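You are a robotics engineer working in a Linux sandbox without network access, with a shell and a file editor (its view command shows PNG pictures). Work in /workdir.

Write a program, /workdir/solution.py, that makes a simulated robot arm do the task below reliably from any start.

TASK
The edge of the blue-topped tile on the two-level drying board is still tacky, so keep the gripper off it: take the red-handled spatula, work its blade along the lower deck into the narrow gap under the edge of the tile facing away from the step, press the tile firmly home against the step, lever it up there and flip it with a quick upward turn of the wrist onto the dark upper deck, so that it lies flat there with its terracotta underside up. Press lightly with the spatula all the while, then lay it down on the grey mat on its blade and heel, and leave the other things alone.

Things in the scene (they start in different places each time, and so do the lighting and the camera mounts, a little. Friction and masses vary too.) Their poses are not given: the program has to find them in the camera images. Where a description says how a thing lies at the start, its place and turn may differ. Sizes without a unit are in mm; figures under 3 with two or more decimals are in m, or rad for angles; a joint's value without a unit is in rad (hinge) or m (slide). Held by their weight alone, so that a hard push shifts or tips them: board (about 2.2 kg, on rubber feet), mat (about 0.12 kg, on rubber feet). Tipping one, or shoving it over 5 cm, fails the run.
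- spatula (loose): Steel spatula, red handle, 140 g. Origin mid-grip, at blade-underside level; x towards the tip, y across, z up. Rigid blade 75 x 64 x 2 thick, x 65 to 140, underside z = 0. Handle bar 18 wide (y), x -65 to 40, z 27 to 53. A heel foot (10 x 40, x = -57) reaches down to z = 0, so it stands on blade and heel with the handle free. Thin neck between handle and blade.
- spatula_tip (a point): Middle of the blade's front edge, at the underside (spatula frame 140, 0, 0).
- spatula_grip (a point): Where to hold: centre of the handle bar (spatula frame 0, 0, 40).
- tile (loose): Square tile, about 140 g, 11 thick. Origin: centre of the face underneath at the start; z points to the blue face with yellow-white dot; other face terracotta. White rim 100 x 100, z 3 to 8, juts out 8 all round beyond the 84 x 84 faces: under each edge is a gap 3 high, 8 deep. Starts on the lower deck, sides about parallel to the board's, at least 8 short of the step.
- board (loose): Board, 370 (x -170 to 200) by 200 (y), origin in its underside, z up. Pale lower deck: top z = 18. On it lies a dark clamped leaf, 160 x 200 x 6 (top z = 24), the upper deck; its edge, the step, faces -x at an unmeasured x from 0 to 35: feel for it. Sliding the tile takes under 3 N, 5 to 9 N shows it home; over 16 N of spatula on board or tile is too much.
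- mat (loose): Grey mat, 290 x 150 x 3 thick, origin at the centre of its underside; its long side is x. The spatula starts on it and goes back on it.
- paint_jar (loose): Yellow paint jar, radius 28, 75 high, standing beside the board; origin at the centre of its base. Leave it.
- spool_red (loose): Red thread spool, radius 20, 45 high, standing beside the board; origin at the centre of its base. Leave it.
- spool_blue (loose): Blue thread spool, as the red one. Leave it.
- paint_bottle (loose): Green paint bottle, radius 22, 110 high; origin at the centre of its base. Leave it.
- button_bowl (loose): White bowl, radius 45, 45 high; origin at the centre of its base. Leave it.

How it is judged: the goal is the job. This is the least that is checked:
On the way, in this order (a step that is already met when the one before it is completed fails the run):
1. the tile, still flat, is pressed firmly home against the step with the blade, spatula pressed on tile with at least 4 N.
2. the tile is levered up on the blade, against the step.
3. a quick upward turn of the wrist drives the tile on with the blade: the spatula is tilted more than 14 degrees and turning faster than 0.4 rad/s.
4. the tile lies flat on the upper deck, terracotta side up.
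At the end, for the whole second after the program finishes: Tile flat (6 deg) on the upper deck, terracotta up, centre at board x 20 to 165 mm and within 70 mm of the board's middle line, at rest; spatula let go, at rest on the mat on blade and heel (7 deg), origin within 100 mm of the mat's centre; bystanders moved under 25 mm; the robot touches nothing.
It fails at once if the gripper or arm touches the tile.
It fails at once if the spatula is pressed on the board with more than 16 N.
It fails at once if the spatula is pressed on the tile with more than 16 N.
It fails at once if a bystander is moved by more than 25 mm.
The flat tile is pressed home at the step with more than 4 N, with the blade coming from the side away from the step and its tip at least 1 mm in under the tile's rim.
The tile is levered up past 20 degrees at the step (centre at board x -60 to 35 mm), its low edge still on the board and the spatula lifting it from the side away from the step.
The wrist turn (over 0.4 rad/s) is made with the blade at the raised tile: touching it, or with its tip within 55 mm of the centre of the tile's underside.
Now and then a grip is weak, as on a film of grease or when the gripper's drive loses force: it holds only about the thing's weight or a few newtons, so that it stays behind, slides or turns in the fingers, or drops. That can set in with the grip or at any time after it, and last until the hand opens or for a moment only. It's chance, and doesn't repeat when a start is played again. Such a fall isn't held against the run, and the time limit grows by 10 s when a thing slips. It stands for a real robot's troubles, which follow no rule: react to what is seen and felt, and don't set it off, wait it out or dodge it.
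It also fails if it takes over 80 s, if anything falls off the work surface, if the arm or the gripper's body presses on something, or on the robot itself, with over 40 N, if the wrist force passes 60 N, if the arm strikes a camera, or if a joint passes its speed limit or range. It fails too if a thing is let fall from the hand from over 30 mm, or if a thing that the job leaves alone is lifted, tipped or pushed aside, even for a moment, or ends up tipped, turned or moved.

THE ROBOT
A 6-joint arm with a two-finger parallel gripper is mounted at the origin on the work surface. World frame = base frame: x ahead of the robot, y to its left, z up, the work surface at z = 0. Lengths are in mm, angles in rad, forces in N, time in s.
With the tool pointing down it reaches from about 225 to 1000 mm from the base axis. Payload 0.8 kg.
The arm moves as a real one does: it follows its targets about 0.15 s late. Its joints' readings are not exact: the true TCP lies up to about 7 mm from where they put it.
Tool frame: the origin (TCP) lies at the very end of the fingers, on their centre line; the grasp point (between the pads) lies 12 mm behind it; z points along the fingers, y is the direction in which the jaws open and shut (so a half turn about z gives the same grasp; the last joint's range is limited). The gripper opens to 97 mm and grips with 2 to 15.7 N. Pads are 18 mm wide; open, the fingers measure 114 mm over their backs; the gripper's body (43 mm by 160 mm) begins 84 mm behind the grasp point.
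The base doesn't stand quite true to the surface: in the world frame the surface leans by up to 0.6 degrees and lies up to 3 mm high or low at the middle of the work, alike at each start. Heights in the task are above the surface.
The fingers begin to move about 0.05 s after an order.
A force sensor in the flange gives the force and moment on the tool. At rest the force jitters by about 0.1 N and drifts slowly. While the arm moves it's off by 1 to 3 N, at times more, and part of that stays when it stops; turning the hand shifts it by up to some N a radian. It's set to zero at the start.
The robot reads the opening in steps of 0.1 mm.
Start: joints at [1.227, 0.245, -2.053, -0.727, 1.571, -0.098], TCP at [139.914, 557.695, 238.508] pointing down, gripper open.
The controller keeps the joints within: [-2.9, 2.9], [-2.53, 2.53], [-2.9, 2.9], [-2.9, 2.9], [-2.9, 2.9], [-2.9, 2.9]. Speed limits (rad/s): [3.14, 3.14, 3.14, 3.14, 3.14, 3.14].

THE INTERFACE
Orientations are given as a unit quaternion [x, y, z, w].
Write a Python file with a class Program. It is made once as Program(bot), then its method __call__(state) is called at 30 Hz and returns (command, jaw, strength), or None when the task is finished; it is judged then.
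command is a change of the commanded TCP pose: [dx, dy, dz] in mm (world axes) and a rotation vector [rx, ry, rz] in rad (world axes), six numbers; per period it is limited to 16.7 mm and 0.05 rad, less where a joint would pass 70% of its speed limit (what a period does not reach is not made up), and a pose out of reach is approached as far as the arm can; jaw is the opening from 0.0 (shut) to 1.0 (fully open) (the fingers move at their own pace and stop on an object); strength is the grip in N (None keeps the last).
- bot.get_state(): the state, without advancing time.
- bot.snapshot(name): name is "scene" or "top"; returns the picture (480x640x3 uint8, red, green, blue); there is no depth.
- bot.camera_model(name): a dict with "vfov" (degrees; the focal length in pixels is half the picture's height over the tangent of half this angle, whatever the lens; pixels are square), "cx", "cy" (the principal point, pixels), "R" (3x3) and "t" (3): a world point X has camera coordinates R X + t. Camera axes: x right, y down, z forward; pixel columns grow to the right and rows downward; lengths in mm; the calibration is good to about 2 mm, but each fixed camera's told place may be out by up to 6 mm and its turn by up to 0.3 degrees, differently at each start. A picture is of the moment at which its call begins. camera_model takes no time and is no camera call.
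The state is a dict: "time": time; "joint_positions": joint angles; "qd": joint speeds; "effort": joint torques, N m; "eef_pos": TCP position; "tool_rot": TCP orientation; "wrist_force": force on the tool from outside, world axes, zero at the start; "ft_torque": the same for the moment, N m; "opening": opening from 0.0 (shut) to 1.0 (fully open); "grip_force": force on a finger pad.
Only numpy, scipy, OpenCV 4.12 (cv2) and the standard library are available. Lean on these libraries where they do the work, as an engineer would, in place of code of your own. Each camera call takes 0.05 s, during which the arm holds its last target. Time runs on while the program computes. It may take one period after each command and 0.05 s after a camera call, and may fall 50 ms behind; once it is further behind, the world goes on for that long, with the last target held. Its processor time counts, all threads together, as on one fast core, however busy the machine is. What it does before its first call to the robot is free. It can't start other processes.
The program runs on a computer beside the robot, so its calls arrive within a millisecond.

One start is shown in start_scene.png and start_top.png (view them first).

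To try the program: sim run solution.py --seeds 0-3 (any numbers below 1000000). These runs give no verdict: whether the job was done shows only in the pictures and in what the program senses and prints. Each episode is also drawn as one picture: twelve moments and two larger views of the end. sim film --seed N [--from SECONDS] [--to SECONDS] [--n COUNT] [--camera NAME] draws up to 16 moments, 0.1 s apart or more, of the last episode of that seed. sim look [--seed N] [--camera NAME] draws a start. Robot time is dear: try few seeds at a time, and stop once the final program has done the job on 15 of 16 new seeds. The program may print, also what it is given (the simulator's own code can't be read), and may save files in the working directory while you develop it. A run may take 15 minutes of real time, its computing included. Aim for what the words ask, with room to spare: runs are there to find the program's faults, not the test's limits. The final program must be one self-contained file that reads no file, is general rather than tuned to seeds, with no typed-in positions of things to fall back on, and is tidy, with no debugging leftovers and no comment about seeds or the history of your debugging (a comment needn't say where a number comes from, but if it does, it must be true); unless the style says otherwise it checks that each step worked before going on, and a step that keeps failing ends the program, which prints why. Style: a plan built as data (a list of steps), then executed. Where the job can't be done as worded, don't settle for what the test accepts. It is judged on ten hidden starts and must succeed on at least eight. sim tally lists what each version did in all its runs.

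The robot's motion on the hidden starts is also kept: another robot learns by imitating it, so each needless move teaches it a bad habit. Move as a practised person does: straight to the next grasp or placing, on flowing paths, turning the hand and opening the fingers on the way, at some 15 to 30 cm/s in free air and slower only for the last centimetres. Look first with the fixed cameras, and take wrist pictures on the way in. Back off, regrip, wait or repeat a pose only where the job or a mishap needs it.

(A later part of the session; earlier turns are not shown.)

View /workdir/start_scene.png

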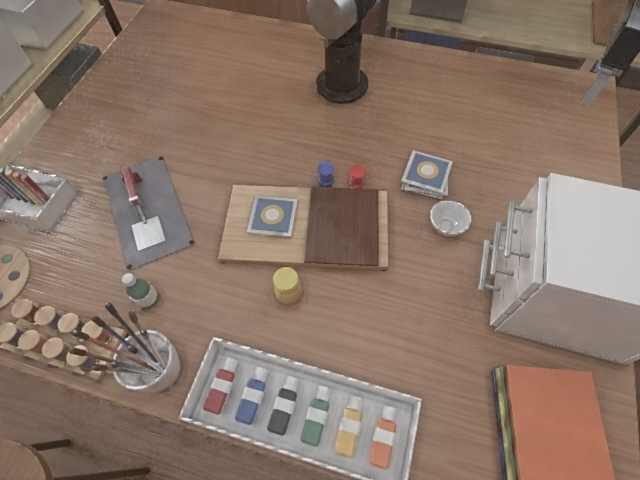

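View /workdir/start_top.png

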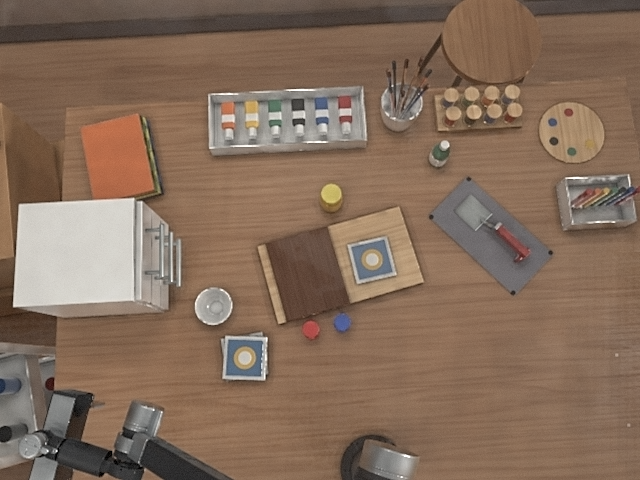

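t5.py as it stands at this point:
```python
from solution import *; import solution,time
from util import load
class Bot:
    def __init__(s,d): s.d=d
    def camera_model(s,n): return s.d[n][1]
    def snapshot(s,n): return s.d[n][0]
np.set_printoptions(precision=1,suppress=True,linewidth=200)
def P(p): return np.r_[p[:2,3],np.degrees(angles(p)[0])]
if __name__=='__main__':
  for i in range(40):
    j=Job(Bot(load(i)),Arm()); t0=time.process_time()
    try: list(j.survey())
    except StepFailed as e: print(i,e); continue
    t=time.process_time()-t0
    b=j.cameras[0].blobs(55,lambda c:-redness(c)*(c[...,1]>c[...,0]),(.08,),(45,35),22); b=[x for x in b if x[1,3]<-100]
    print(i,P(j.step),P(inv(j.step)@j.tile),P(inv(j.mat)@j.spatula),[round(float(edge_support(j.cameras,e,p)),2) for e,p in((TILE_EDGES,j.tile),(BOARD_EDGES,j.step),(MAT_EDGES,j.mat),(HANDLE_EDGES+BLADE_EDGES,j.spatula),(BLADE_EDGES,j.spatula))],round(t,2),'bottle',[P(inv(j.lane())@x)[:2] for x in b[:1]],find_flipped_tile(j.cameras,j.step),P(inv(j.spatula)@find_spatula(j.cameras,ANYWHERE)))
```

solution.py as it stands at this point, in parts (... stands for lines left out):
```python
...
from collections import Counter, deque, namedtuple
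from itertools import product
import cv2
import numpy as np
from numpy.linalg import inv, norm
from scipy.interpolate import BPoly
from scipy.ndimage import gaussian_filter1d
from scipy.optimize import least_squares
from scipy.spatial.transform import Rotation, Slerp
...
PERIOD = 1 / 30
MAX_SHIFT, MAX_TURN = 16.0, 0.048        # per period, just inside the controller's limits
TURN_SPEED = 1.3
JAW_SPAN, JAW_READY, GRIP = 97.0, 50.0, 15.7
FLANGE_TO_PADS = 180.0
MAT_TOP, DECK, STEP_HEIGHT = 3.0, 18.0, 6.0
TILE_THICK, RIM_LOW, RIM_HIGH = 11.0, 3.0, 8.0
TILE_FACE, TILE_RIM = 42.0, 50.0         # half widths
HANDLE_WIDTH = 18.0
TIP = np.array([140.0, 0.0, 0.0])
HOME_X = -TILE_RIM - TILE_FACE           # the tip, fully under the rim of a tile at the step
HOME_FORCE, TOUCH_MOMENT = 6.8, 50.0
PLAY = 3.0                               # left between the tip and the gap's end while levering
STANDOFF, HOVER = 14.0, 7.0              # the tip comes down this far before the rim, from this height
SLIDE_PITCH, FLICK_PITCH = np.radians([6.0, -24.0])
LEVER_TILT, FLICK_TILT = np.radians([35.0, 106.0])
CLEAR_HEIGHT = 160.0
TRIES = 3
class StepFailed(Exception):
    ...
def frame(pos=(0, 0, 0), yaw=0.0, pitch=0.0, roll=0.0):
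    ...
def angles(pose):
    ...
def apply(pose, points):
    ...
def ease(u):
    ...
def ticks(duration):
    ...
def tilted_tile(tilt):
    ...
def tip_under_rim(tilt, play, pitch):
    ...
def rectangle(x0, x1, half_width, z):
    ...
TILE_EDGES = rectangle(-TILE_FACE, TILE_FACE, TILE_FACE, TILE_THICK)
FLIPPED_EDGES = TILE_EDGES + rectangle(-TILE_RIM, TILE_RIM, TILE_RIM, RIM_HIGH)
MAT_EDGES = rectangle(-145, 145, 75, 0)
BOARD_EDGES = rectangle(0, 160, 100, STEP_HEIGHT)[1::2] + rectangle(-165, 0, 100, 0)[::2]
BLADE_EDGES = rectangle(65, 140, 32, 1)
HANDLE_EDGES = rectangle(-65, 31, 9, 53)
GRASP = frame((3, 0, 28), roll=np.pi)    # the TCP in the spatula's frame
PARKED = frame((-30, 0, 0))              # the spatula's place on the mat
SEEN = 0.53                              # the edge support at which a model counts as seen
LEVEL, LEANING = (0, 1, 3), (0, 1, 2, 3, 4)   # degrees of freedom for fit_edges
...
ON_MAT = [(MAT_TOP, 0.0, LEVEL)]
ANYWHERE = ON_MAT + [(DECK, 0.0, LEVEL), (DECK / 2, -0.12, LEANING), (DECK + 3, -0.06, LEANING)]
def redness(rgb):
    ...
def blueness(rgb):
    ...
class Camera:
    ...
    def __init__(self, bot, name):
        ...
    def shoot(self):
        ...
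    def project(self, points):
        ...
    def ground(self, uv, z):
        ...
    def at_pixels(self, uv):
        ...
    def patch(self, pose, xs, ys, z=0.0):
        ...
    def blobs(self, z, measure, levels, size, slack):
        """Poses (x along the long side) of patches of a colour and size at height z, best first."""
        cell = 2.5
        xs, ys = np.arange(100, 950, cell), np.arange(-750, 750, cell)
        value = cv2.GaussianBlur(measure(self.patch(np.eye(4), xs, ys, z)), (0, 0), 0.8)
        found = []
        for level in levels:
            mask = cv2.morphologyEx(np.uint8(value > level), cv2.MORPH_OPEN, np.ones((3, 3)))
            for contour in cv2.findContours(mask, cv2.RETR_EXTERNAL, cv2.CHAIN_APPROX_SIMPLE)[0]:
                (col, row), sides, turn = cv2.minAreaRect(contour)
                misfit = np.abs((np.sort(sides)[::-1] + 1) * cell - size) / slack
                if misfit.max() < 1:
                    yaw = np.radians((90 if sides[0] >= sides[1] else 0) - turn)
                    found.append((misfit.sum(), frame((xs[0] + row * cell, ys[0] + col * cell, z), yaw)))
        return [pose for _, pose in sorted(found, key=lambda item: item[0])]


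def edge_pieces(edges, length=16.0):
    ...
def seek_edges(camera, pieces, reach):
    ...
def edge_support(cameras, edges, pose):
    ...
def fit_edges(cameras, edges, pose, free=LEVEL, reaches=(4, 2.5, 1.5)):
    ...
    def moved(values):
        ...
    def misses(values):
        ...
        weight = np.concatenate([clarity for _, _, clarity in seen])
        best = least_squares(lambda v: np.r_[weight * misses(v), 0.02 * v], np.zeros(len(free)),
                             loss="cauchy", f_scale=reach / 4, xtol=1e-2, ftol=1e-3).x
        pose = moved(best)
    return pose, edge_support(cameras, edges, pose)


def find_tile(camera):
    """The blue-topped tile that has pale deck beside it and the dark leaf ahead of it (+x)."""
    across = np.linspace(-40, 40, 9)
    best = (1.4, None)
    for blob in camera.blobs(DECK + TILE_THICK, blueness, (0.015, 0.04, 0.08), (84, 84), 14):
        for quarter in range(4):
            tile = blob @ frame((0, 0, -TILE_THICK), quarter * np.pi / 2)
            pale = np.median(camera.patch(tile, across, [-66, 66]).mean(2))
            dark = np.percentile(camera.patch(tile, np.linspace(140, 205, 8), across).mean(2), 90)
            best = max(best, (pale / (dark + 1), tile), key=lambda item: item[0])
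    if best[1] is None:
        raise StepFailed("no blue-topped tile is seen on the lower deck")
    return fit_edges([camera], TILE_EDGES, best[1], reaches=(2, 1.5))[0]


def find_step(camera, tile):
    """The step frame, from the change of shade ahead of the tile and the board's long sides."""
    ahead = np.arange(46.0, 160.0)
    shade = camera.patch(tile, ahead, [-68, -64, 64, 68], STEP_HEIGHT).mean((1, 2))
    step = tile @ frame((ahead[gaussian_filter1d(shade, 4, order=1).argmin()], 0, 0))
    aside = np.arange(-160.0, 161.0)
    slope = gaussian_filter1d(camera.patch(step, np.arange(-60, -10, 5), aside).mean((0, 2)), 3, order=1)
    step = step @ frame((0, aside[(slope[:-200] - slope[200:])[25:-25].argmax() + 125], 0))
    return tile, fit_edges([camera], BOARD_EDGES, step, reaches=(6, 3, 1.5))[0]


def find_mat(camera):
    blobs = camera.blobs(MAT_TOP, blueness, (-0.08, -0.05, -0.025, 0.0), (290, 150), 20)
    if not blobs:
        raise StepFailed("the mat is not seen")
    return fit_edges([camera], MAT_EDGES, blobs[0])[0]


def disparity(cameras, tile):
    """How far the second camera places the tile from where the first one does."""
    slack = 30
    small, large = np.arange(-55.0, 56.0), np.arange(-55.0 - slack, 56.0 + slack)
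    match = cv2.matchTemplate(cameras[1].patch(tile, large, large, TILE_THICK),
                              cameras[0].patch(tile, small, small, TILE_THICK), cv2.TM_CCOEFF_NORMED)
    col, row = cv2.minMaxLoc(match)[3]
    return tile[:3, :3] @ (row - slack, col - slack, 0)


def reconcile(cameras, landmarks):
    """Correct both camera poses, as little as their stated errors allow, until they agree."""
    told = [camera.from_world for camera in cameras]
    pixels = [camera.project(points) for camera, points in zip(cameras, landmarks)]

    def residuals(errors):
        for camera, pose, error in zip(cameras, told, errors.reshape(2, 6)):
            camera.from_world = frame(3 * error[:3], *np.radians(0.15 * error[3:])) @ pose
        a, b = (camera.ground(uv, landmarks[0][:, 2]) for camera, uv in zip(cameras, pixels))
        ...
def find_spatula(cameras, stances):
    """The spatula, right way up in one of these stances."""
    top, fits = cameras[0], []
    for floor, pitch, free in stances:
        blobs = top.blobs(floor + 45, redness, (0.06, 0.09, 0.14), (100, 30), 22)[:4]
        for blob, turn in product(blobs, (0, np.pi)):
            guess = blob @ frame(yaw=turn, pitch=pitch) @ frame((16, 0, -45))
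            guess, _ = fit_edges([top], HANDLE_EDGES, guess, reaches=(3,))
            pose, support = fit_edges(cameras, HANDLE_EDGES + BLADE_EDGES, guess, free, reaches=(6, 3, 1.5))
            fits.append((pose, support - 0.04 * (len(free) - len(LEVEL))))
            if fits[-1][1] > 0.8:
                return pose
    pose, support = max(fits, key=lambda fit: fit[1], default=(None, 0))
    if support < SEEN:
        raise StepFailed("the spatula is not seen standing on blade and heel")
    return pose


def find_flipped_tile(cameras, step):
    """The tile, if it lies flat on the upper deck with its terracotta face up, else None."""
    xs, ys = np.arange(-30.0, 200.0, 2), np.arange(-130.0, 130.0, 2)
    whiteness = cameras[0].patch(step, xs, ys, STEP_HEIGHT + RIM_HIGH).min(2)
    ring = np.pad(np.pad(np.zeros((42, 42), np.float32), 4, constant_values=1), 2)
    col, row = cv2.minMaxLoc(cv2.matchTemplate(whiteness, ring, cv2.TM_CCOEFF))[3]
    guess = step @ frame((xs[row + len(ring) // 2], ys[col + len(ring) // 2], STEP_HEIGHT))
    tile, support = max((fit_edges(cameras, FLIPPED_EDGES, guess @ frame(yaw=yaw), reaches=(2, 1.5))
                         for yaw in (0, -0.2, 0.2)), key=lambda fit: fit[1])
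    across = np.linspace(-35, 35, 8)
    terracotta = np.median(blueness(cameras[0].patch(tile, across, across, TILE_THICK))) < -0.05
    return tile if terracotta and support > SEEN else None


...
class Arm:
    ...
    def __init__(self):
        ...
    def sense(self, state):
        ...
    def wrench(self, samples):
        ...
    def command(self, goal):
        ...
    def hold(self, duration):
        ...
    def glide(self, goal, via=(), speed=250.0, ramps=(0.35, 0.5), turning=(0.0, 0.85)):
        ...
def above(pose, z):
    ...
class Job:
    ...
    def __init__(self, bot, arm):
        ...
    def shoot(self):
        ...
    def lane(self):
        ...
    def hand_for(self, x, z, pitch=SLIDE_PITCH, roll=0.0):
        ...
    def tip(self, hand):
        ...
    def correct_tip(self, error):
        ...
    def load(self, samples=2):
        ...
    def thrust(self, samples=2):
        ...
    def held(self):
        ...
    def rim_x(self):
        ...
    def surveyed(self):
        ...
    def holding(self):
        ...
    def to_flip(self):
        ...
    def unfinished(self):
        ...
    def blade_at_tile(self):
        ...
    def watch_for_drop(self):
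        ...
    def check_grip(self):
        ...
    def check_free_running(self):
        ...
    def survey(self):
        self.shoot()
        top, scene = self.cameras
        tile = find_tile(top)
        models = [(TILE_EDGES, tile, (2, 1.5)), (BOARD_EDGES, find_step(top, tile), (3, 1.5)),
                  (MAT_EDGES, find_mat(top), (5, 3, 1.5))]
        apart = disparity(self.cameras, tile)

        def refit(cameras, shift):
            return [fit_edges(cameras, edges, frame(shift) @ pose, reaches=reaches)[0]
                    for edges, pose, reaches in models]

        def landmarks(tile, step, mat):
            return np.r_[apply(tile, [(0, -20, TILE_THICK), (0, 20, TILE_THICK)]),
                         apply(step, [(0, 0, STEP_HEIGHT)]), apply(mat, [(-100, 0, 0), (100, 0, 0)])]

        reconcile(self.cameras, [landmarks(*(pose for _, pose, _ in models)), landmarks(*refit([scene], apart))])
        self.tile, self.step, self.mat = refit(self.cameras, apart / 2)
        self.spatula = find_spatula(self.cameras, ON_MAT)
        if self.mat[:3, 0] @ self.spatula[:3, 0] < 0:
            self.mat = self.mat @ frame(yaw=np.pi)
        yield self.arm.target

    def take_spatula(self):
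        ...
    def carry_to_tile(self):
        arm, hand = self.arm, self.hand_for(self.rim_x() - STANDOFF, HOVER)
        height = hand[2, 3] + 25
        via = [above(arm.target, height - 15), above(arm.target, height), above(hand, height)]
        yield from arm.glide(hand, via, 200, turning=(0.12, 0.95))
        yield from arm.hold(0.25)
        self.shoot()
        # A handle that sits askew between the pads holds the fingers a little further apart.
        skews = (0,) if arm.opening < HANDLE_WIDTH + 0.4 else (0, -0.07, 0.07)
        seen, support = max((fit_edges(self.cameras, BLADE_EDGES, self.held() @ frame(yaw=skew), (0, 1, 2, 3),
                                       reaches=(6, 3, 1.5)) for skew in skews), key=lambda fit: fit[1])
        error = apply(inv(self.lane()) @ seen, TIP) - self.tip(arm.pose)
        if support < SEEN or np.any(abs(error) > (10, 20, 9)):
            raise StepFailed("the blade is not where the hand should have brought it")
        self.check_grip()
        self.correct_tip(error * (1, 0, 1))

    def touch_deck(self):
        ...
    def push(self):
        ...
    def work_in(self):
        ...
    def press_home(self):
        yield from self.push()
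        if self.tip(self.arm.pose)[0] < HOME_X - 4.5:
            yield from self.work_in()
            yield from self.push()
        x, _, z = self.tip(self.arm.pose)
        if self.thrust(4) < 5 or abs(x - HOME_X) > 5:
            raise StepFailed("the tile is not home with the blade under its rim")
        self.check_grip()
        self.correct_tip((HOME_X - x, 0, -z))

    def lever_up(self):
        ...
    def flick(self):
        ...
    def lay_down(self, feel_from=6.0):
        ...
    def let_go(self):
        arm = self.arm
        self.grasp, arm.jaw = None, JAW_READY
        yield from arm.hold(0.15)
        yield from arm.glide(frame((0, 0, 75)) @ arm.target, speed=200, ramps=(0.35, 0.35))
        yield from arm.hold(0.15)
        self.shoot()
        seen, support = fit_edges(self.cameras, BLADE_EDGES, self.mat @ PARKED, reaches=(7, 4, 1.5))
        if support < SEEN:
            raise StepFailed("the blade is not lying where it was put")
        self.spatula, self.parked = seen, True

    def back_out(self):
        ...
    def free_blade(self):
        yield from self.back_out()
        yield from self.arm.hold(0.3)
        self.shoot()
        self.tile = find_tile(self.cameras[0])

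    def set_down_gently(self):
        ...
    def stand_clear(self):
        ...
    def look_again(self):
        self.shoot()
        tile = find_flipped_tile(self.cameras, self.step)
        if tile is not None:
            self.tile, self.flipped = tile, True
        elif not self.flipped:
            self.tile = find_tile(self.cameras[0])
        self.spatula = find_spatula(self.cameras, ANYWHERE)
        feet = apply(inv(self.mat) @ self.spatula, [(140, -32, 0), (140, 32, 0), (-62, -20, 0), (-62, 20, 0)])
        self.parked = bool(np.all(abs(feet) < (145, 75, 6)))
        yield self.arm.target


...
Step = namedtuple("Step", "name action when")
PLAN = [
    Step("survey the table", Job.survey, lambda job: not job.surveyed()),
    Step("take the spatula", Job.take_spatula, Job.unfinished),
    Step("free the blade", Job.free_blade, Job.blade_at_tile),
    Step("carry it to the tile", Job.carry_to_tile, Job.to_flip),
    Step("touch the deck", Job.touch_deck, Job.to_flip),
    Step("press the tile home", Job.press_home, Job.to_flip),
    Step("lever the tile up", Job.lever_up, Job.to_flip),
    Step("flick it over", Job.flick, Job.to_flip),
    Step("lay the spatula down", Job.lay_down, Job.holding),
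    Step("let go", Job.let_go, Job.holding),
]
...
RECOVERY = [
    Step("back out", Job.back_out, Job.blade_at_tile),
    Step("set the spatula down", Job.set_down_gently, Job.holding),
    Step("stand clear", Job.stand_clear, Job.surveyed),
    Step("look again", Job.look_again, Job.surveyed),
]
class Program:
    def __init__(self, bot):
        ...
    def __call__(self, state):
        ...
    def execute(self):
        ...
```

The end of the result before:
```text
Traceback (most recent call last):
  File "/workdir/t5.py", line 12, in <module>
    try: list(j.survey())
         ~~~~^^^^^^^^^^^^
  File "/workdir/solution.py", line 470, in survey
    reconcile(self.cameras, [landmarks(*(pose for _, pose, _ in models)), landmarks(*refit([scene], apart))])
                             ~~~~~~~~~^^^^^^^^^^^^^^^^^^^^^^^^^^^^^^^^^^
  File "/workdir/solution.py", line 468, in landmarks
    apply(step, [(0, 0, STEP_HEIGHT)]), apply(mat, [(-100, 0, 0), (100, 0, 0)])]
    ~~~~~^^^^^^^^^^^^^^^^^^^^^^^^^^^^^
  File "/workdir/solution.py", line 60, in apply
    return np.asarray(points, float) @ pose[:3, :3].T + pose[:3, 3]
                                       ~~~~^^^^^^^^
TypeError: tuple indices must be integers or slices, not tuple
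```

```bash
cd /workdir; sed -i 's/return tile, fit_edges(\[camera\], BOARD_EDGES/return fit_edges([camera], BOARD_EDGES/' solution.py; OMP_NUM_THREADS=1 python3 t5.py
```

```text
0 [607.  120.1  76. ] [-88.3   4.5   0.2] [-39.5   7.5   5. ] [1.0, 1.0, 0.79, 0.93, 0.95] 0.16 bottle [array([-316.3, -223.4])] None [-0.  0.  0.]
1 [543.5 207.2 102.9] [-80.7  11.6   0.3] [-19.7  -6.8  -4.6] [1.0, 1.0, 0.75, 0.91, 0.89] 0.22 bottle [array([-531.5,  -50.6])] None [0. 0. 0.]
2 [577.8 164.2  78.2] [-84.3 -12.8  -1.5] [-23.7  -1.8   6.7] [1.0, 1.0, 0.74, 0.9, 0.97] 0.22 bottle [array([-389.1, -202.6])] None [-0.  0. -0.]
3 [532.8  86.4  92.4] [-73.4  -1.2   1.7] [-26.5   7.2  -3.3] [1.0, 1.0, 0.91, 0.89, 0.87] 0.21 bottle [array([-390.6, -204.1])] None [-0.  0.  0.]
4 [539.4 137.1  81. ] [-87.6 -13.1   3.2] [-15.6   2.4  -3.2] [1.0, 1.0, 0.78, 0.94, 1.0] 0.22 bottle [array([-355.5, -205.1])] None [0. 0. 0.]
5 [546.3 176.9 100.7] [-86.1  -6.5  -1.5] [-38.3 -10.3  -4.6] [1.0, 1.0, 0.92, 0.88, 0.91] 0.21 bottle [array([-444.4,  -68.7])] None [-0.  0.  0.]
6 [518.2 251.   86.5] [-100.5    7.3    1.2] [-13.9  12.6  -7.8] [1.0, 0.77, 0.91, 0.74, 0.79] 0.3 bottle [] None [-1.5  0.5  1.5]
7 [479.6 214.   82.2] [-71.3 -19.7   1.9] [-28.    0.4   7.1] [1.0, 0.99, 0.86, 0.92, 0.92] 0.15 bottle [array([-427.1, -271.7])] None [ 0. -0. -0.]
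8 [476.9 191.8  98. ] [-101.8   -2.7   -2.7] [-35.8   9.1  -3.3] [1.0, 1.0, 0.92, 0.99, 0.99] 0.14 bottle [array([-462.9, -200.8])] None [ 0.  0. -0.]
9 [565.9 166.5  98. ] [-62.2  10.   -2.2] [-19.3   6.9  -3.7] [1.0, 0.98, 0.89, 0.91, 0.92] 0.13 bottle [array([-445.5,  -96.1])] None [0. 0. 0.]
10 [550.6  70.2  85.2] [-75.1  -2.6  -0.9] [-14.3   9.5   3.9] [1.0, 1.0, 0.81, 0.92, 0.98] 0.14 bottle [array([-314.6, -179.2])] None [ 0. -0.  0.]
11 [442.4 194.6  76.6] [-64.6 -17.1   3. ] [-33.4 -11.1   2.1] [1.0, 1.0, 0.85, 0.95, 1.0] 0.14 bottle [array([-333.4, -328. ])] None [-0.  0.  0.]
12 [558.1 110.2  80.5] [-87.1   5.9   2.8] [-36.7  -1.2  -0.9] [1.0, 1.0, 0.85, 0.92, 0.94] 0.17 bottle [array([-294.2, -260.3])] None [-0.  0.  0.]
13 [612.9 156.5  84.7] [-82.3   4.2   2.3] [-32.3   9.3   3.8] [1.0, 0.97, 0.81, 0.93, 1.0] 0.19 bottle [array([-394.5, -132.1])] None [0. 0. 0.]
14 [494.8 188.6  79.8] [-81.6  12.1  -2.3] [-22.5  -3.3   2.6] [1.0, 1.0, 0.91, 0.85, 0.99] 0.21 bottle [array([-391.6, -339.6])] None [ 0. -0.  0.]
15 [525.5 182.4  76.9] [-96.    8.3  -0.2] [-19.1 -13.6  -1.4] [1.0, 0.99, 0.82, 0.97, 1.0] 0.2 bottle [array([-358.3, -326.1])] None [ 0.  0. -0.]
16 [554.9 168.6  85.6] [-100.8   14.2   -3.1] [-22.5  13.7   2.9] [0.98, 0.94, 0.86, 0.83, 0.92] 0.2 bottle [array([-418.3, -186.5])] None [-0.  0.  0.]
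17 [537.4 243.8  79.2] [-111.    -7.3   -1.1] [-19.2  -2.9  -0.5] [1.0, 0.99, 0.85, 0.96, 0.97] 0.2 bottle [] None [-0.  0. -0.]
18 [524.8  56.9  77.7] [-101.     5.1   -0.1] [-20.6  13.1   3.2] [1.0, 0.82, 0.84, 0.87, 0.94] 0.18 bottle [array([-204.3, -290. ])] None [ 0. -0.  0.]
19 [480.1 207.   77.6] [-74.5  10.9  -1.5] [-23.7   7.   -0.9] [1.0, 1.0, 0.84, 0.96, 1.0] 0.14 bottle [array([-389.9, -367.3])] None [-0.  0.  0.]
20 [475.7 233.7  90.6] [-93.  -16.2   1.3] [-37.2 -13.4   4.4] [1.0, 0.99, 0.77, 0.99, 1.0] 0.14 bottle [array([-444.7, -202.3])] None [0. 0. 0.]
21 [618.1 142.8  78.1] [-80.8  -2.9   3.1] [-33.   10.9  -3.7] [1.0, 0.99, 0.92, 0.84, 0.96] 0.14 bottle [array([-357. , -201.8])] None [-0.  0. -0.]
22 [561.4 102.   94.4] [-102.     0.9   -2.2] [-22.2  10.3  -2.5] [1.0, 0.95, 0.75, 0.87, 0.88] 0.15 bottle [array([-369. , -174.3])] None [-0.  0.  0.]
23 [609.7 146.2  78.6] [-85.4 -11.9   1.6] [-28.2  -4.7   0.6] [0.98, 0.84, 0.8, 0.96, 1.0] 0.14 bottle [array([-335.6, -152.9])] None [-0.  0.  0.]
24 [499.5  70.7  90.3] [-87.   15.1   1.7] [-38.2   9.3  -6.5] [1.0, 0.98, 0.89, 0.87, 1.0] 0.15 bottle [array([-294. , -243.3])] None [0. 0. 0.]
25 [545.4 109.9  79.4] [-75.5  -3.8   2.8] [-29.   10.6   0.5] [1.0, 1.0, 0.9, 0.96, 0.96] 0.14 bottle [array([-286.8, -231. ])] None [-0.  0.  0.]
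26 [531.8  27.8  96. ] [-96.    4.9   0.3] [-26.1  -9.1   1.5] [1.0, 0.99, 0.79, 0.94, 1.0] 0.14 bottle [array([-300.3, -170.7])] [[ -0.1  -1.    0.  579.4]
 [  1.   -0.1   0.  154.1]
 [  0.    0.    1.   24. ]
 [  0.    0.    0.    1. ]] [0. 0. 0.]
27 [549.7 171.8  84.9] [-98.7 -19.4  -1.4] [-17.8  -4.2   2.7] [1.0, 0.85, 0.95, 0.82, 0.91] 0.14 bottle [array([-343.4, -188.5])] None [-0.  0. -0.]
28 [613.1 177.6  79. ] [-110.1    2.1   -3.1] [-21.8   6.5   2.9] [1.0, 0.97, 0.77, 0.87, 0.93] 0.15 bottle [array([-365.7, -216.8])] None [0. 0. 0.]
29 [448.2 115.7  83.2] [-83.5  -4.3  -3.1] [-18.3   4.1   4.5] [1.0, 1.0, 0.89, 0.98, 1.0] 0.15 bottle [array([-316.7, -291.4])] None [ 0. -0. -0.]
30 the spatula is not seen standing on blade and heel
31 [557.7  45.   87.6] [-60.4 -16.7   2.2] [-40.1  -2.6  -0.6] [1.0, 0.97, 0.92, 0.93, 1.0] 0.15 bottle [array([-239.3, -179.1])] None [ 0.  0. -0.]
32 [522.5 261.7  84.8] [-82.8  18.4   2. ] [-16.6  -2.4  -1.3] [1.0, 1.0, 0.87, 0.98, 1.0] 0.14 bottle [array([-550.9, -217. ])] None [ 0. -0. -0.]
33 [513.9 248.9  82.7] [-94.9  10.2  -1.9] [-29.8 -14.6   3.4] [1.0, 0.85, 0.75, 0.88, 0.92] 0.14 bottle [array([-490.6, -234. ])] None [ 0. -0.  0.]
34 [ -5.3 414.7 178.5] [-136.    29.9    6.4] [-33.8  11.4   5.9] [1.0, 0.27, 0.92, 0.84, 0.8] 0.19 bottle [] None [ 0. -0. -0.]
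35 [552.8 145.3 103.6] [-88.    2.7   3. ] [-18.7  -9.1  -0.3] [1.0, 1.0, 0.74, 0.96, 1.0] 0.14 bottle [array([-459.3,  -90.4])] None [-0. -0.  0.]
36 [550.8 180.9  87.1] [-92.6   1.1  -1.7] [-16.2  -6.8  -4.6] [1.0, 0.99, 0.79, 0.98, 1.0] 0.14 bottle [array([-446.2, -180.4])] None [-0.  0.  0.]
37 [  8.9 370.  178.6] [-129.8  -18.1    7.9] [-31.7 -10.8  -4.9] [1.0, 0.31, 0.77, 0.9, 1.0] 0.18 bottle [array([-751.2,  578.9])] None [ 0.  0. -0.]
38 [516.2 176.9  93.8] [-111.9   12.4   -0.4] [-23.7  -2.8  -0.7] [1.0, 0.87, 0.91, 0.87, 0.94] 0.15 bottle [array([-469.4, -205.7])] None [ 0. -0.  0.]
39 [552.3  65.4  84.3] [-83.1 -13.9   3.2] [-33.1  -7.9   1. ] [1.0, 0.99, 0.85, 0.98, 1.0] 0.14 bottle [array([-290.9, -179.6])] None [0. 0. 0.]
```

```bash
cd /workdir; cat > t6.py <<'E'
from t5 import *
rows=[]
for i in (30,26,34):
    d=load(i); im=np.float32(d['top'][0]); r=cv2.applyColorMap(np.uint8(np.clip((redness(im)+.1)/.4,0,1)*255),cv2.COLORMAP_TURBO)
    rows.append(np.hstack([d['top'][0][:,:,::-1],r,d['scene'][0][:,:,::-1]]))
cv2.imwrite('pics/o.png',np.vstack(rows))
j=Job(Bot(load(30)),Arm())
try: list(j.survey())
except StepFailed: pass
print(P(j.step),P(j.tile),P(j.mat),[P(b) for b in j.cameras[0].blobs(48,redness,(.06,.09,.14),(100,30),22)])
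E
python3 t6.py
```

View /workdir/pics/o.png

```text
[485.3 241.3  92.6] [496.9 154.1  92.1] [ 539.5 -206.4   67.6] [array([ 523.7, -250.4,   58.4]), array([ 522.8, -250.2,   57.4]), array([ 523.1, -250.4,   56.8])]
```

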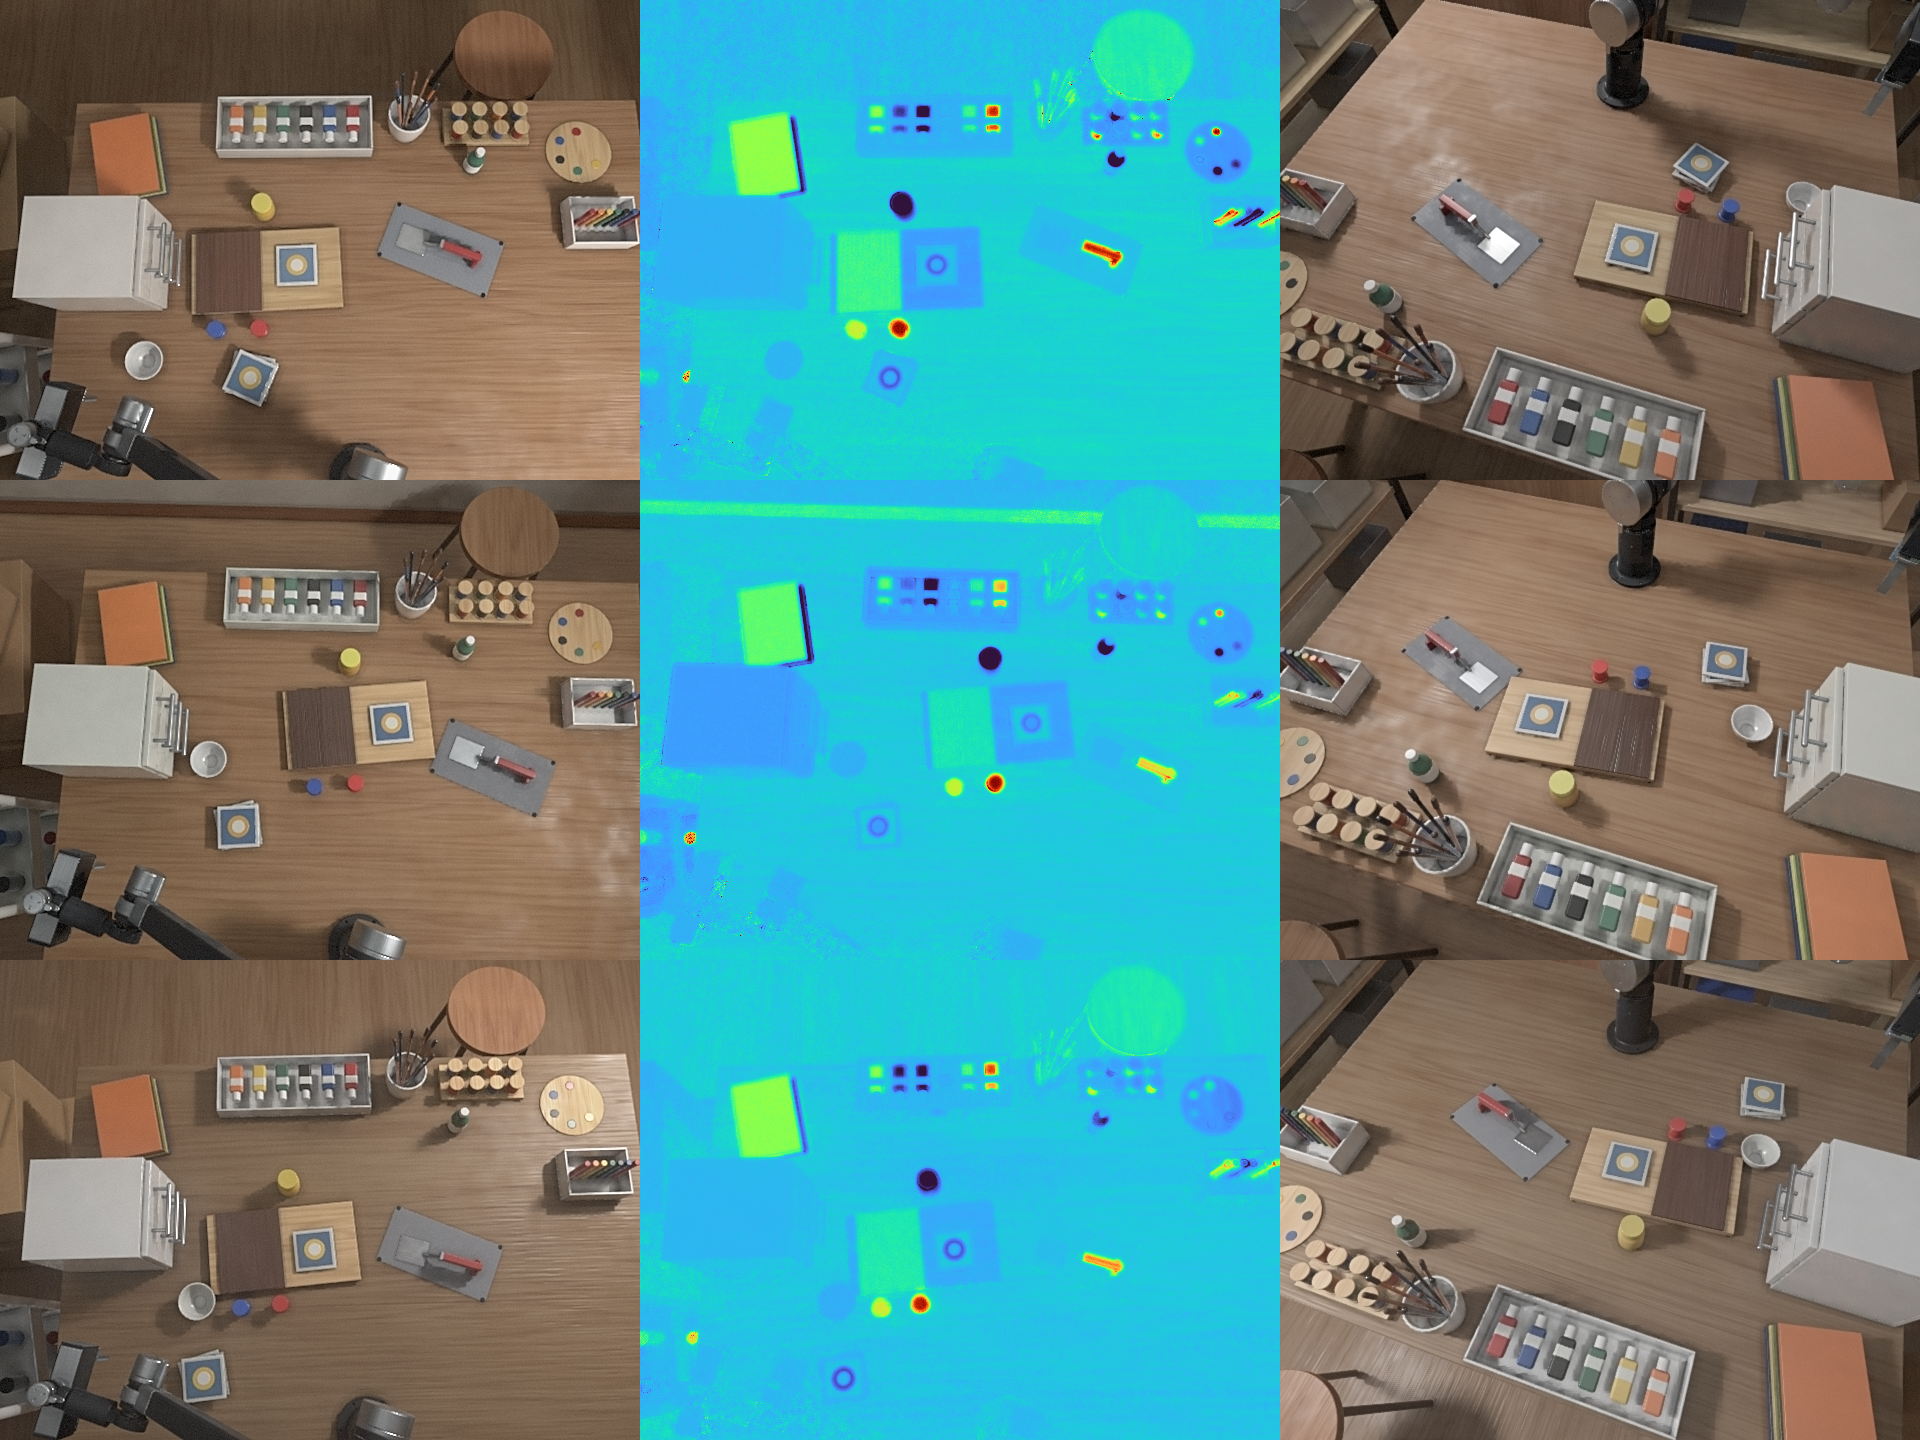

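```bash
cd /workdir; cat > ed.py <<'E'
s=open('solution.py').read()
def between(a,b,new):
    global s
    i=s.index(a); j=s.index(b,i) if b else len(s); s=s[:i]+new+s[j:]
def rep(a,b):
    global s
    assert a in s,a; s=s.replace(a,b)
def save(): open('solution.py','w').write(s)
E
python3 - <<'E'
from ed import *
between('def find_tile(camera)','def find_step(','')
rep('''the board's long sides."""''','''the board's long sides; its support."""''')
rep('''BOARD_EDGES, step, reaches=(6, 3, 1.5))[0]
''','''BOARD_EDGES, step, reaches=(6, 3, 1.5))


def blue_tiles(camera):
    """Rough poses of all blue-topped tiles, each in its four quarter turns."""
    blobs = camera.blobs(DECK + TILE_THICK, blueness, (0.015, 0.04, 0.08), (84, 84), 14)
    return [blob @ frame((0, 0, -TILE_THICK), quarter * np.pi / 2) for blob in blobs for quarter in range(4)]


def find_board(camera):
    """The step frame, sought ahead of each tile that has pale deck beside it and something dark ahead."""
    across, fits = np.linspace(-40, 40, 9), []
    for tile in blue_tiles(camera):
        pale = np.median(camera.patch(tile, across, [-66, 66]))
        dark = np.median(camera.patch(tile, np.linspace(140, 205, 8), across))
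        if pale > 1.25 * dark:
            fits.append(find_step(camera, tile))
    return best_fit(fits, "the board with a blue-topped tile on it")


def find_tile(cameras, step):
    """The tile lying blue side up on the lower deck, x towards the step."""
    fits = []
    for tile in blue_tiles(cameras[0]):
        place = inv(step) @ tile
        if -170 < place[0, 3] < -40 and abs(place[1, 3]) < 70 and place[0, 0] > 0.7:
            fits.append(fit_edges(cameras, TILE_EDGES, tile, reaches=(2, 1.5)))
    return best_fit(fits, "the tile on the lower deck")
''')
rep('def find_step(','''def best_fit(fits, what):
    pose, support = max(fits, key=lambda fit: fit[1], default=(None, 0))
    if support < SEEN:
        raise StepFailed(f"{what} is not seen")
    return pose


def find_step(''')
between("    blobs = camera.blobs(MAT_TOP","def disparity",'''    blobs = camera.blobs(MAT_TOP, blueness, (-0.08, -0.05, -0.025, 0.0), (290, 150), 20)
    return best_fit([fit_edges([camera], MAT_EDGES, blob) for blob in blobs[:2]], "the mat", least=0.3)


''')
rep("def best_fit(fits, what):","def best_fit(fits, what, least=SEEN):"); rep('''    if support < SEEN:
        raise StepFailed(f"{what}''','''    if support < least:
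        raise StepFailed(f"{what}''')
between('''    pose, support = max(fits, key=lambda fit: fit[1], default=(None, 0))
    if support < SEEN:
        raise StepFailed("the spatula''','def find_flipped','''    return best_fit(fits, "the spatula standing on blade and heel")


''')
rep("for blob, turn in product(blobs, (0, np.pi)):","for skew, blob, turn in product((0, -0.07, 0.07), blobs, (0, np.pi)):")
rep("frame(yaw=turn, pitch=pitch)","frame(yaw=turn + skew, pitch=pitch)")
rep("22)[:4]","22)[:3]")
rep("fit_edges([top], HANDLE_EDGES, guess, reaches=(3,))","fit_edges([top], HANDLE_EDGES, guess, (0, 1), reaches=(3,))")
rep('''                        found.append((misfit''','''                        if size[0] > 2 * size[1]:   # for a slim shape the moments give a truer axis
                            m = cv2.moments(contour)
                            col, row = m["m10"] / m["m00"], m["m01"] / m["m00"]
                            yaw = np.arctan2(2 * m["mu11"], m["mu02"] - m["mu20"]) / 2
                        found.append((misfit''')
rep("frame((16, 0, -45))","frame((19, 0, -45))")
between("    terracotta = np.median","\n\n\n",'''    face = np.median(cameras[0].patch(tile, across, across, TILE_THICK), axis=(0, 1))
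    rim = np.median(cameras[0].patch(tile, across, [-46, 46], RIM_HIGH), axis=(0, 1))
    return tile if support > SEEN and blueness(face) < blueness(rim) - 0.05 and rim[2] > 1.3 * face[2] else None''')
rep('''        tile = find_tile(top)
        models = [(TILE_EDGES, tile, (2, 1.5)), (BOARD_EDGES, find_step(top, tile), (3, 1.5)),''','''        step = find_board(top)
        tile = find_tile([top], step)
        models = [(TILE_EDGES, tile, (2, 1.5)), (BOARD_EDGES, step, (3, 1.5)),''')
rep("find_tile(self.cameras[0])","find_tile(self.cameras[:1], self.step)")
between("        seen, support = max((fit_edges(self.cameras, BLADE","        self.check_grip()",'''        seen = best_fit([fit_edges(self.cameras, BLADE_EDGES, self.held() @ frame(yaw=skew), (0, 1, 2, 3), (6, 3, 1.5))
                         for skew in skews], "the blade in front of the tile")
        error = apply(inv(self.lane()) @ seen, TIP) - self.tip(arm.pose)
        if np.any(abs(error) > (10, 20, 9)):
            raise StepFailed("the spatula has shifted in the fingers")
''')
between("        seen, support = fit_edges(self.cameras, BLADE_EDGES, self.mat","        self.spatula, self.parked",'''        seen = best_fit([fit_edges(self.cameras, BLADE_EDGES, self.mat @ PARKED @ frame((0, y, 0)), reaches=(6, 3, 1.5))
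                         for y in (-6, 6)], "the blade lying flat where it was put")
''')
save()
E
OMP_NUM_THREADS=1 python3 t5.py | sed 's/bottle.*\] None/None/'
```

```text
0 [607.  120.1  76. ] [-88.3   4.5   0.2] [-39.5   7.5   5. ] [1.0, 1.0, 0.79, 0.93, 0.95] 0.16 None [-0.  0.  0.]
1 [543.5 207.2 102.9] [-80.7  11.6   0.3] [-19.7  -6.8  -4.6] [1.0, 1.0, 0.75, 0.91, 0.89] 0.16 None [0. 0. 0.]
2 [577.8 164.2  78.2] [-84.3 -12.8  -1.5] [-23.7  -1.8   6.7] [1.0, 1.0, 0.74, 0.9, 0.97] 0.15 None [-0.  0. -0.]
3 [532.8  86.4  92.4] [-73.4  -1.2   1.7] [-26.5   7.2  -3.3] [1.0, 1.0, 0.91, 0.89, 0.87] 0.16 None [-0.  0.  0.]
4 [539.4 137.1  81. ] [-87.6 -13.1   3.2] [-15.6   2.4  -3.2] [1.0, 1.0, 0.78, 0.94, 1.0] 0.21 None [0. 0. 0.]
5 [546.3 176.9 100.7] [-86.1  -6.5  -1.5] [-38.3 -10.3  -4.6] [1.0, 1.0, 0.92, 0.88, 0.91] 0.19 None [-0.  0.  0.]
6 [518.2 251.   86.5] [-100.5    7.3    1.2] [-13.9  12.6  -7.8] [1.0, 0.77, 0.91, 0.74, 0.79] 0.25 None [-1.5  0.5  1.5]
7 [479.6 214.   82.2] [-71.3 -19.7   1.9] [-28.    0.4   7.1] [1.0, 0.99, 0.86, 0.92, 0.92] 0.18 None [ 0. -0. -0.]
8 [476.9 191.8  98. ] [-101.8   -2.7   -2.7] [-35.8   9.1  -3.3] [1.0, 1.0, 0.92, 0.99, 0.99] 0.17 None [ 0.  0. -0.]
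9 [565.9 166.5  98. ] [-62.2  10.   -2.2] [-19.3   6.9  -3.7] [1.0, 0.98, 0.89, 0.91, 0.92] 0.15 None [0. 0. 0.]
10 [550.6  70.2  85.2] [-75.1  -2.6  -0.9] [-14.3   9.5   3.9] [1.0, 1.0, 0.81, 0.92, 0.98] 0.15 None [ 0. -0.  0.]
11 [442.4 194.6  76.6] [-64.6 -17.1   3. ] [-33.4 -11.1   2.1] [1.0, 1.0, 0.85, 0.95, 1.0] 0.2 None [-0.  0.  0.]
12 [558.1 110.2  80.5] [-87.1   5.9   2.8] [-36.7  -1.2  -0.9] [1.0, 1.0, 0.85, 0.92, 0.94] 0.24 None [-0.  0.  0.]
13 [612.9 156.5  84.7] [-82.3   4.2   2.3] [-32.3   9.3   3.8] [1.0, 0.97, 0.81, 0.93, 1.0] 0.19 None [0. 0. 0.]
14 [494.8 188.6  79.8] [-81.6  12.1  -2.3] [-22.5  -3.3   2.6] [1.0, 1.0, 0.91, 0.85, 0.99] 0.21 None [ 0. -0.  0.]
15 [525.5 182.4  76.9] [-96.    8.3  -0.2] [-19.1 -13.6  -1.4] [1.0, 0.99, 0.82, 0.97, 1.0] 0.2 None [ 0.  0. -0.]
16 [554.9 168.6  85.6] [-100.8   14.2   -3.1] [-22.5  13.7   2.9] [0.98, 0.94, 0.86, 0.83, 0.92] 0.2 None [-0.  0.  0.]
17 [537.4 243.8  79.2] [-111.    -7.3   -1.1] [-19.2  -2.9  -0.5] [1.0, 0.99, 0.85, 0.96, 0.97] 0.2 None [-0.  0. -0.]
18 [524.8  56.9  77.7] [-101.     5.1   -0.1] [-20.6  13.1   3.2] [1.0, 0.82, 0.84, 0.87, 0.94] 0.21 None [ 0. -0.  0.]
19 [480.1 207.   77.6] [-74.5  10.9  -1.5] [-23.7   7.   -0.9] [1.0, 1.0, 0.84, 0.96, 1.0] 0.2 None [-0.  0.  0.]
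20 [475.7 233.7  90.6] [-93.  -16.2   1.3] [-37.2 -13.4   4.4] [1.0, 0.99, 0.77, 0.99, 1.0] 0.19 None [0. 0. 0.]
21 [618.1 142.8  78.1] [-80.8  -2.9   3.1] [-33.   10.9  -3.7] [1.0, 0.99, 0.92, 0.84, 0.96] 0.2 None [-0.  0. -0.]
22 [561.4 102.   94.4] [-102.     0.9   -2.2] [-22.2  10.3  -2.5] [1.0, 0.95, 0.75, 0.87, 0.88] 0.2 None [-0.  0.  0.]
23 [609.7 146.2  78.6] [-85.4 -11.9   1.6] [-28.2  -4.7   0.6] [0.98, 0.84, 0.8, 0.96, 1.0] 0.2 None [-0.  0.  0.]
24 [499.5  70.7  90.3] [-87.   15.1   1.7] [-38.2   9.3  -6.5] [1.0, 0.98, 0.89, 0.87, 1.0] 0.2 None [0. 0. 0.]
25 [545.4 109.9  79.4] [-75.5  -3.8   2.8] [-29.   10.6   0.5] [1.0, 1.0, 0.9, 0.96, 0.96] 0.19 None [-0.  0.  0.]
26 [531.8  27.8  96. ] [-96.    4.9   0.3] [-26.1  -9.1   1.5] [1.0, 0.99, 0.79, 0.94, 1.0] 0.19 bottle [array([-300.3, -170.7])] [[ -0.1  -1.    0.  579.4]
 [  1.   -0.1   0.  154.1]
 [  0.    0.    1.   24. ]
 [  0.    0.    0.    1. ]] [0. 0. 0.]
27 [549.7 171.8  84.9] [-98.7 -19.4  -1.4] [-17.8  -4.2   2.7] [1.0, 0.85, 0.95, 0.82, 0.91] 0.2 None [-0.  0. -0.]
28 [613.1 177.6  79. ] [-110.1    2.1   -3.1] [-21.8   6.5   2.9] [1.0, 0.97, 0.77, 0.87, 0.93] 0.29 None [0. 0. 0.]
29 [448.2 115.7  83.2] [-83.5  -4.3  -3.1] [-18.3   4.1   4.5] [1.0, 1.0, 0.89, 0.98, 1.0] 0.24 None [ 0. -0. -0.]
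30 the spatula is not seen standing on blade and heel
31 [557.7  45.   87.6] [-60.4 -16.7   2.2] [-40.1  -2.6  -0.6] [1.0, 0.97, 0.92, 0.93, 1.0] 0.23 None [ 0.  0. -0.]
32 [522.5 261.7  84.8] [-82.8  18.4   2. ] [-16.6  -2.4  -1.3] [1.0, 1.0, 0.87, 0.98, 1.0] 0.28 None [ 0. -0. -0.]
33 [513.9 248.9  82.7] [-94.9  10.2  -1.9] [-29.8 -14.6   3.4] [1.0, 0.85, 0.75, 0.88, 0.92] 0.25 None [ 0. -0.  0.]
34 [ -5.3 414.7 178.5] [-136.    29.9    6.4] [-33.8  11.4   5.9] [1.0, 0.27, 0.92, 0.84, 0.8] 0.25 None [ 0. -0. -0.]
35 [552.8 145.3 103.6] [-88.    2.7   3. ] [-18.7  -9.1  -0.3] [1.0, 1.0, 0.74, 0.96, 1.0] 0.23 None [-0. -0.  0.]
36 [550.8 180.9  87.1] [-92.6   1.1  -1.7] [-16.2  -6.8  -4.6] [1.0, 0.99, 0.79, 0.98, 1.0] 0.23 None [-0.  0.  0.]
37 [  8.9 370.  178.6] [-129.8  -18.1    7.9] [-31.7 -10.8  -4.9] [1.0, 0.31, 0.77, 0.9, 1.0] 0.29 None [ 0.  0. -0.]
38 [516.2 176.9  93.8] [-111.9   12.4   -0.4] [-23.7  -2.8  -0.7] [1.0, 0.87, 0.91, 0.87, 0.94] 0.19 None [ 0. -0.  0.]
39 [552.3  65.4  84.3] [-83.1 -13.9   3.2] [-33.1  -7.9   1. ] [1.0, 0.99, 0.85, 0.98, 1.0] 0.19 None [0. 0. 0.]
Traceback (most recent call last):
  File "<stdin>", line 60, in <module>
  File "/workdir/ed.py", line 7, in rep
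    assert a in s,a; s=s.replace(a,b)
           ^^^^^^
AssertionError:                         found.append((misfit
```

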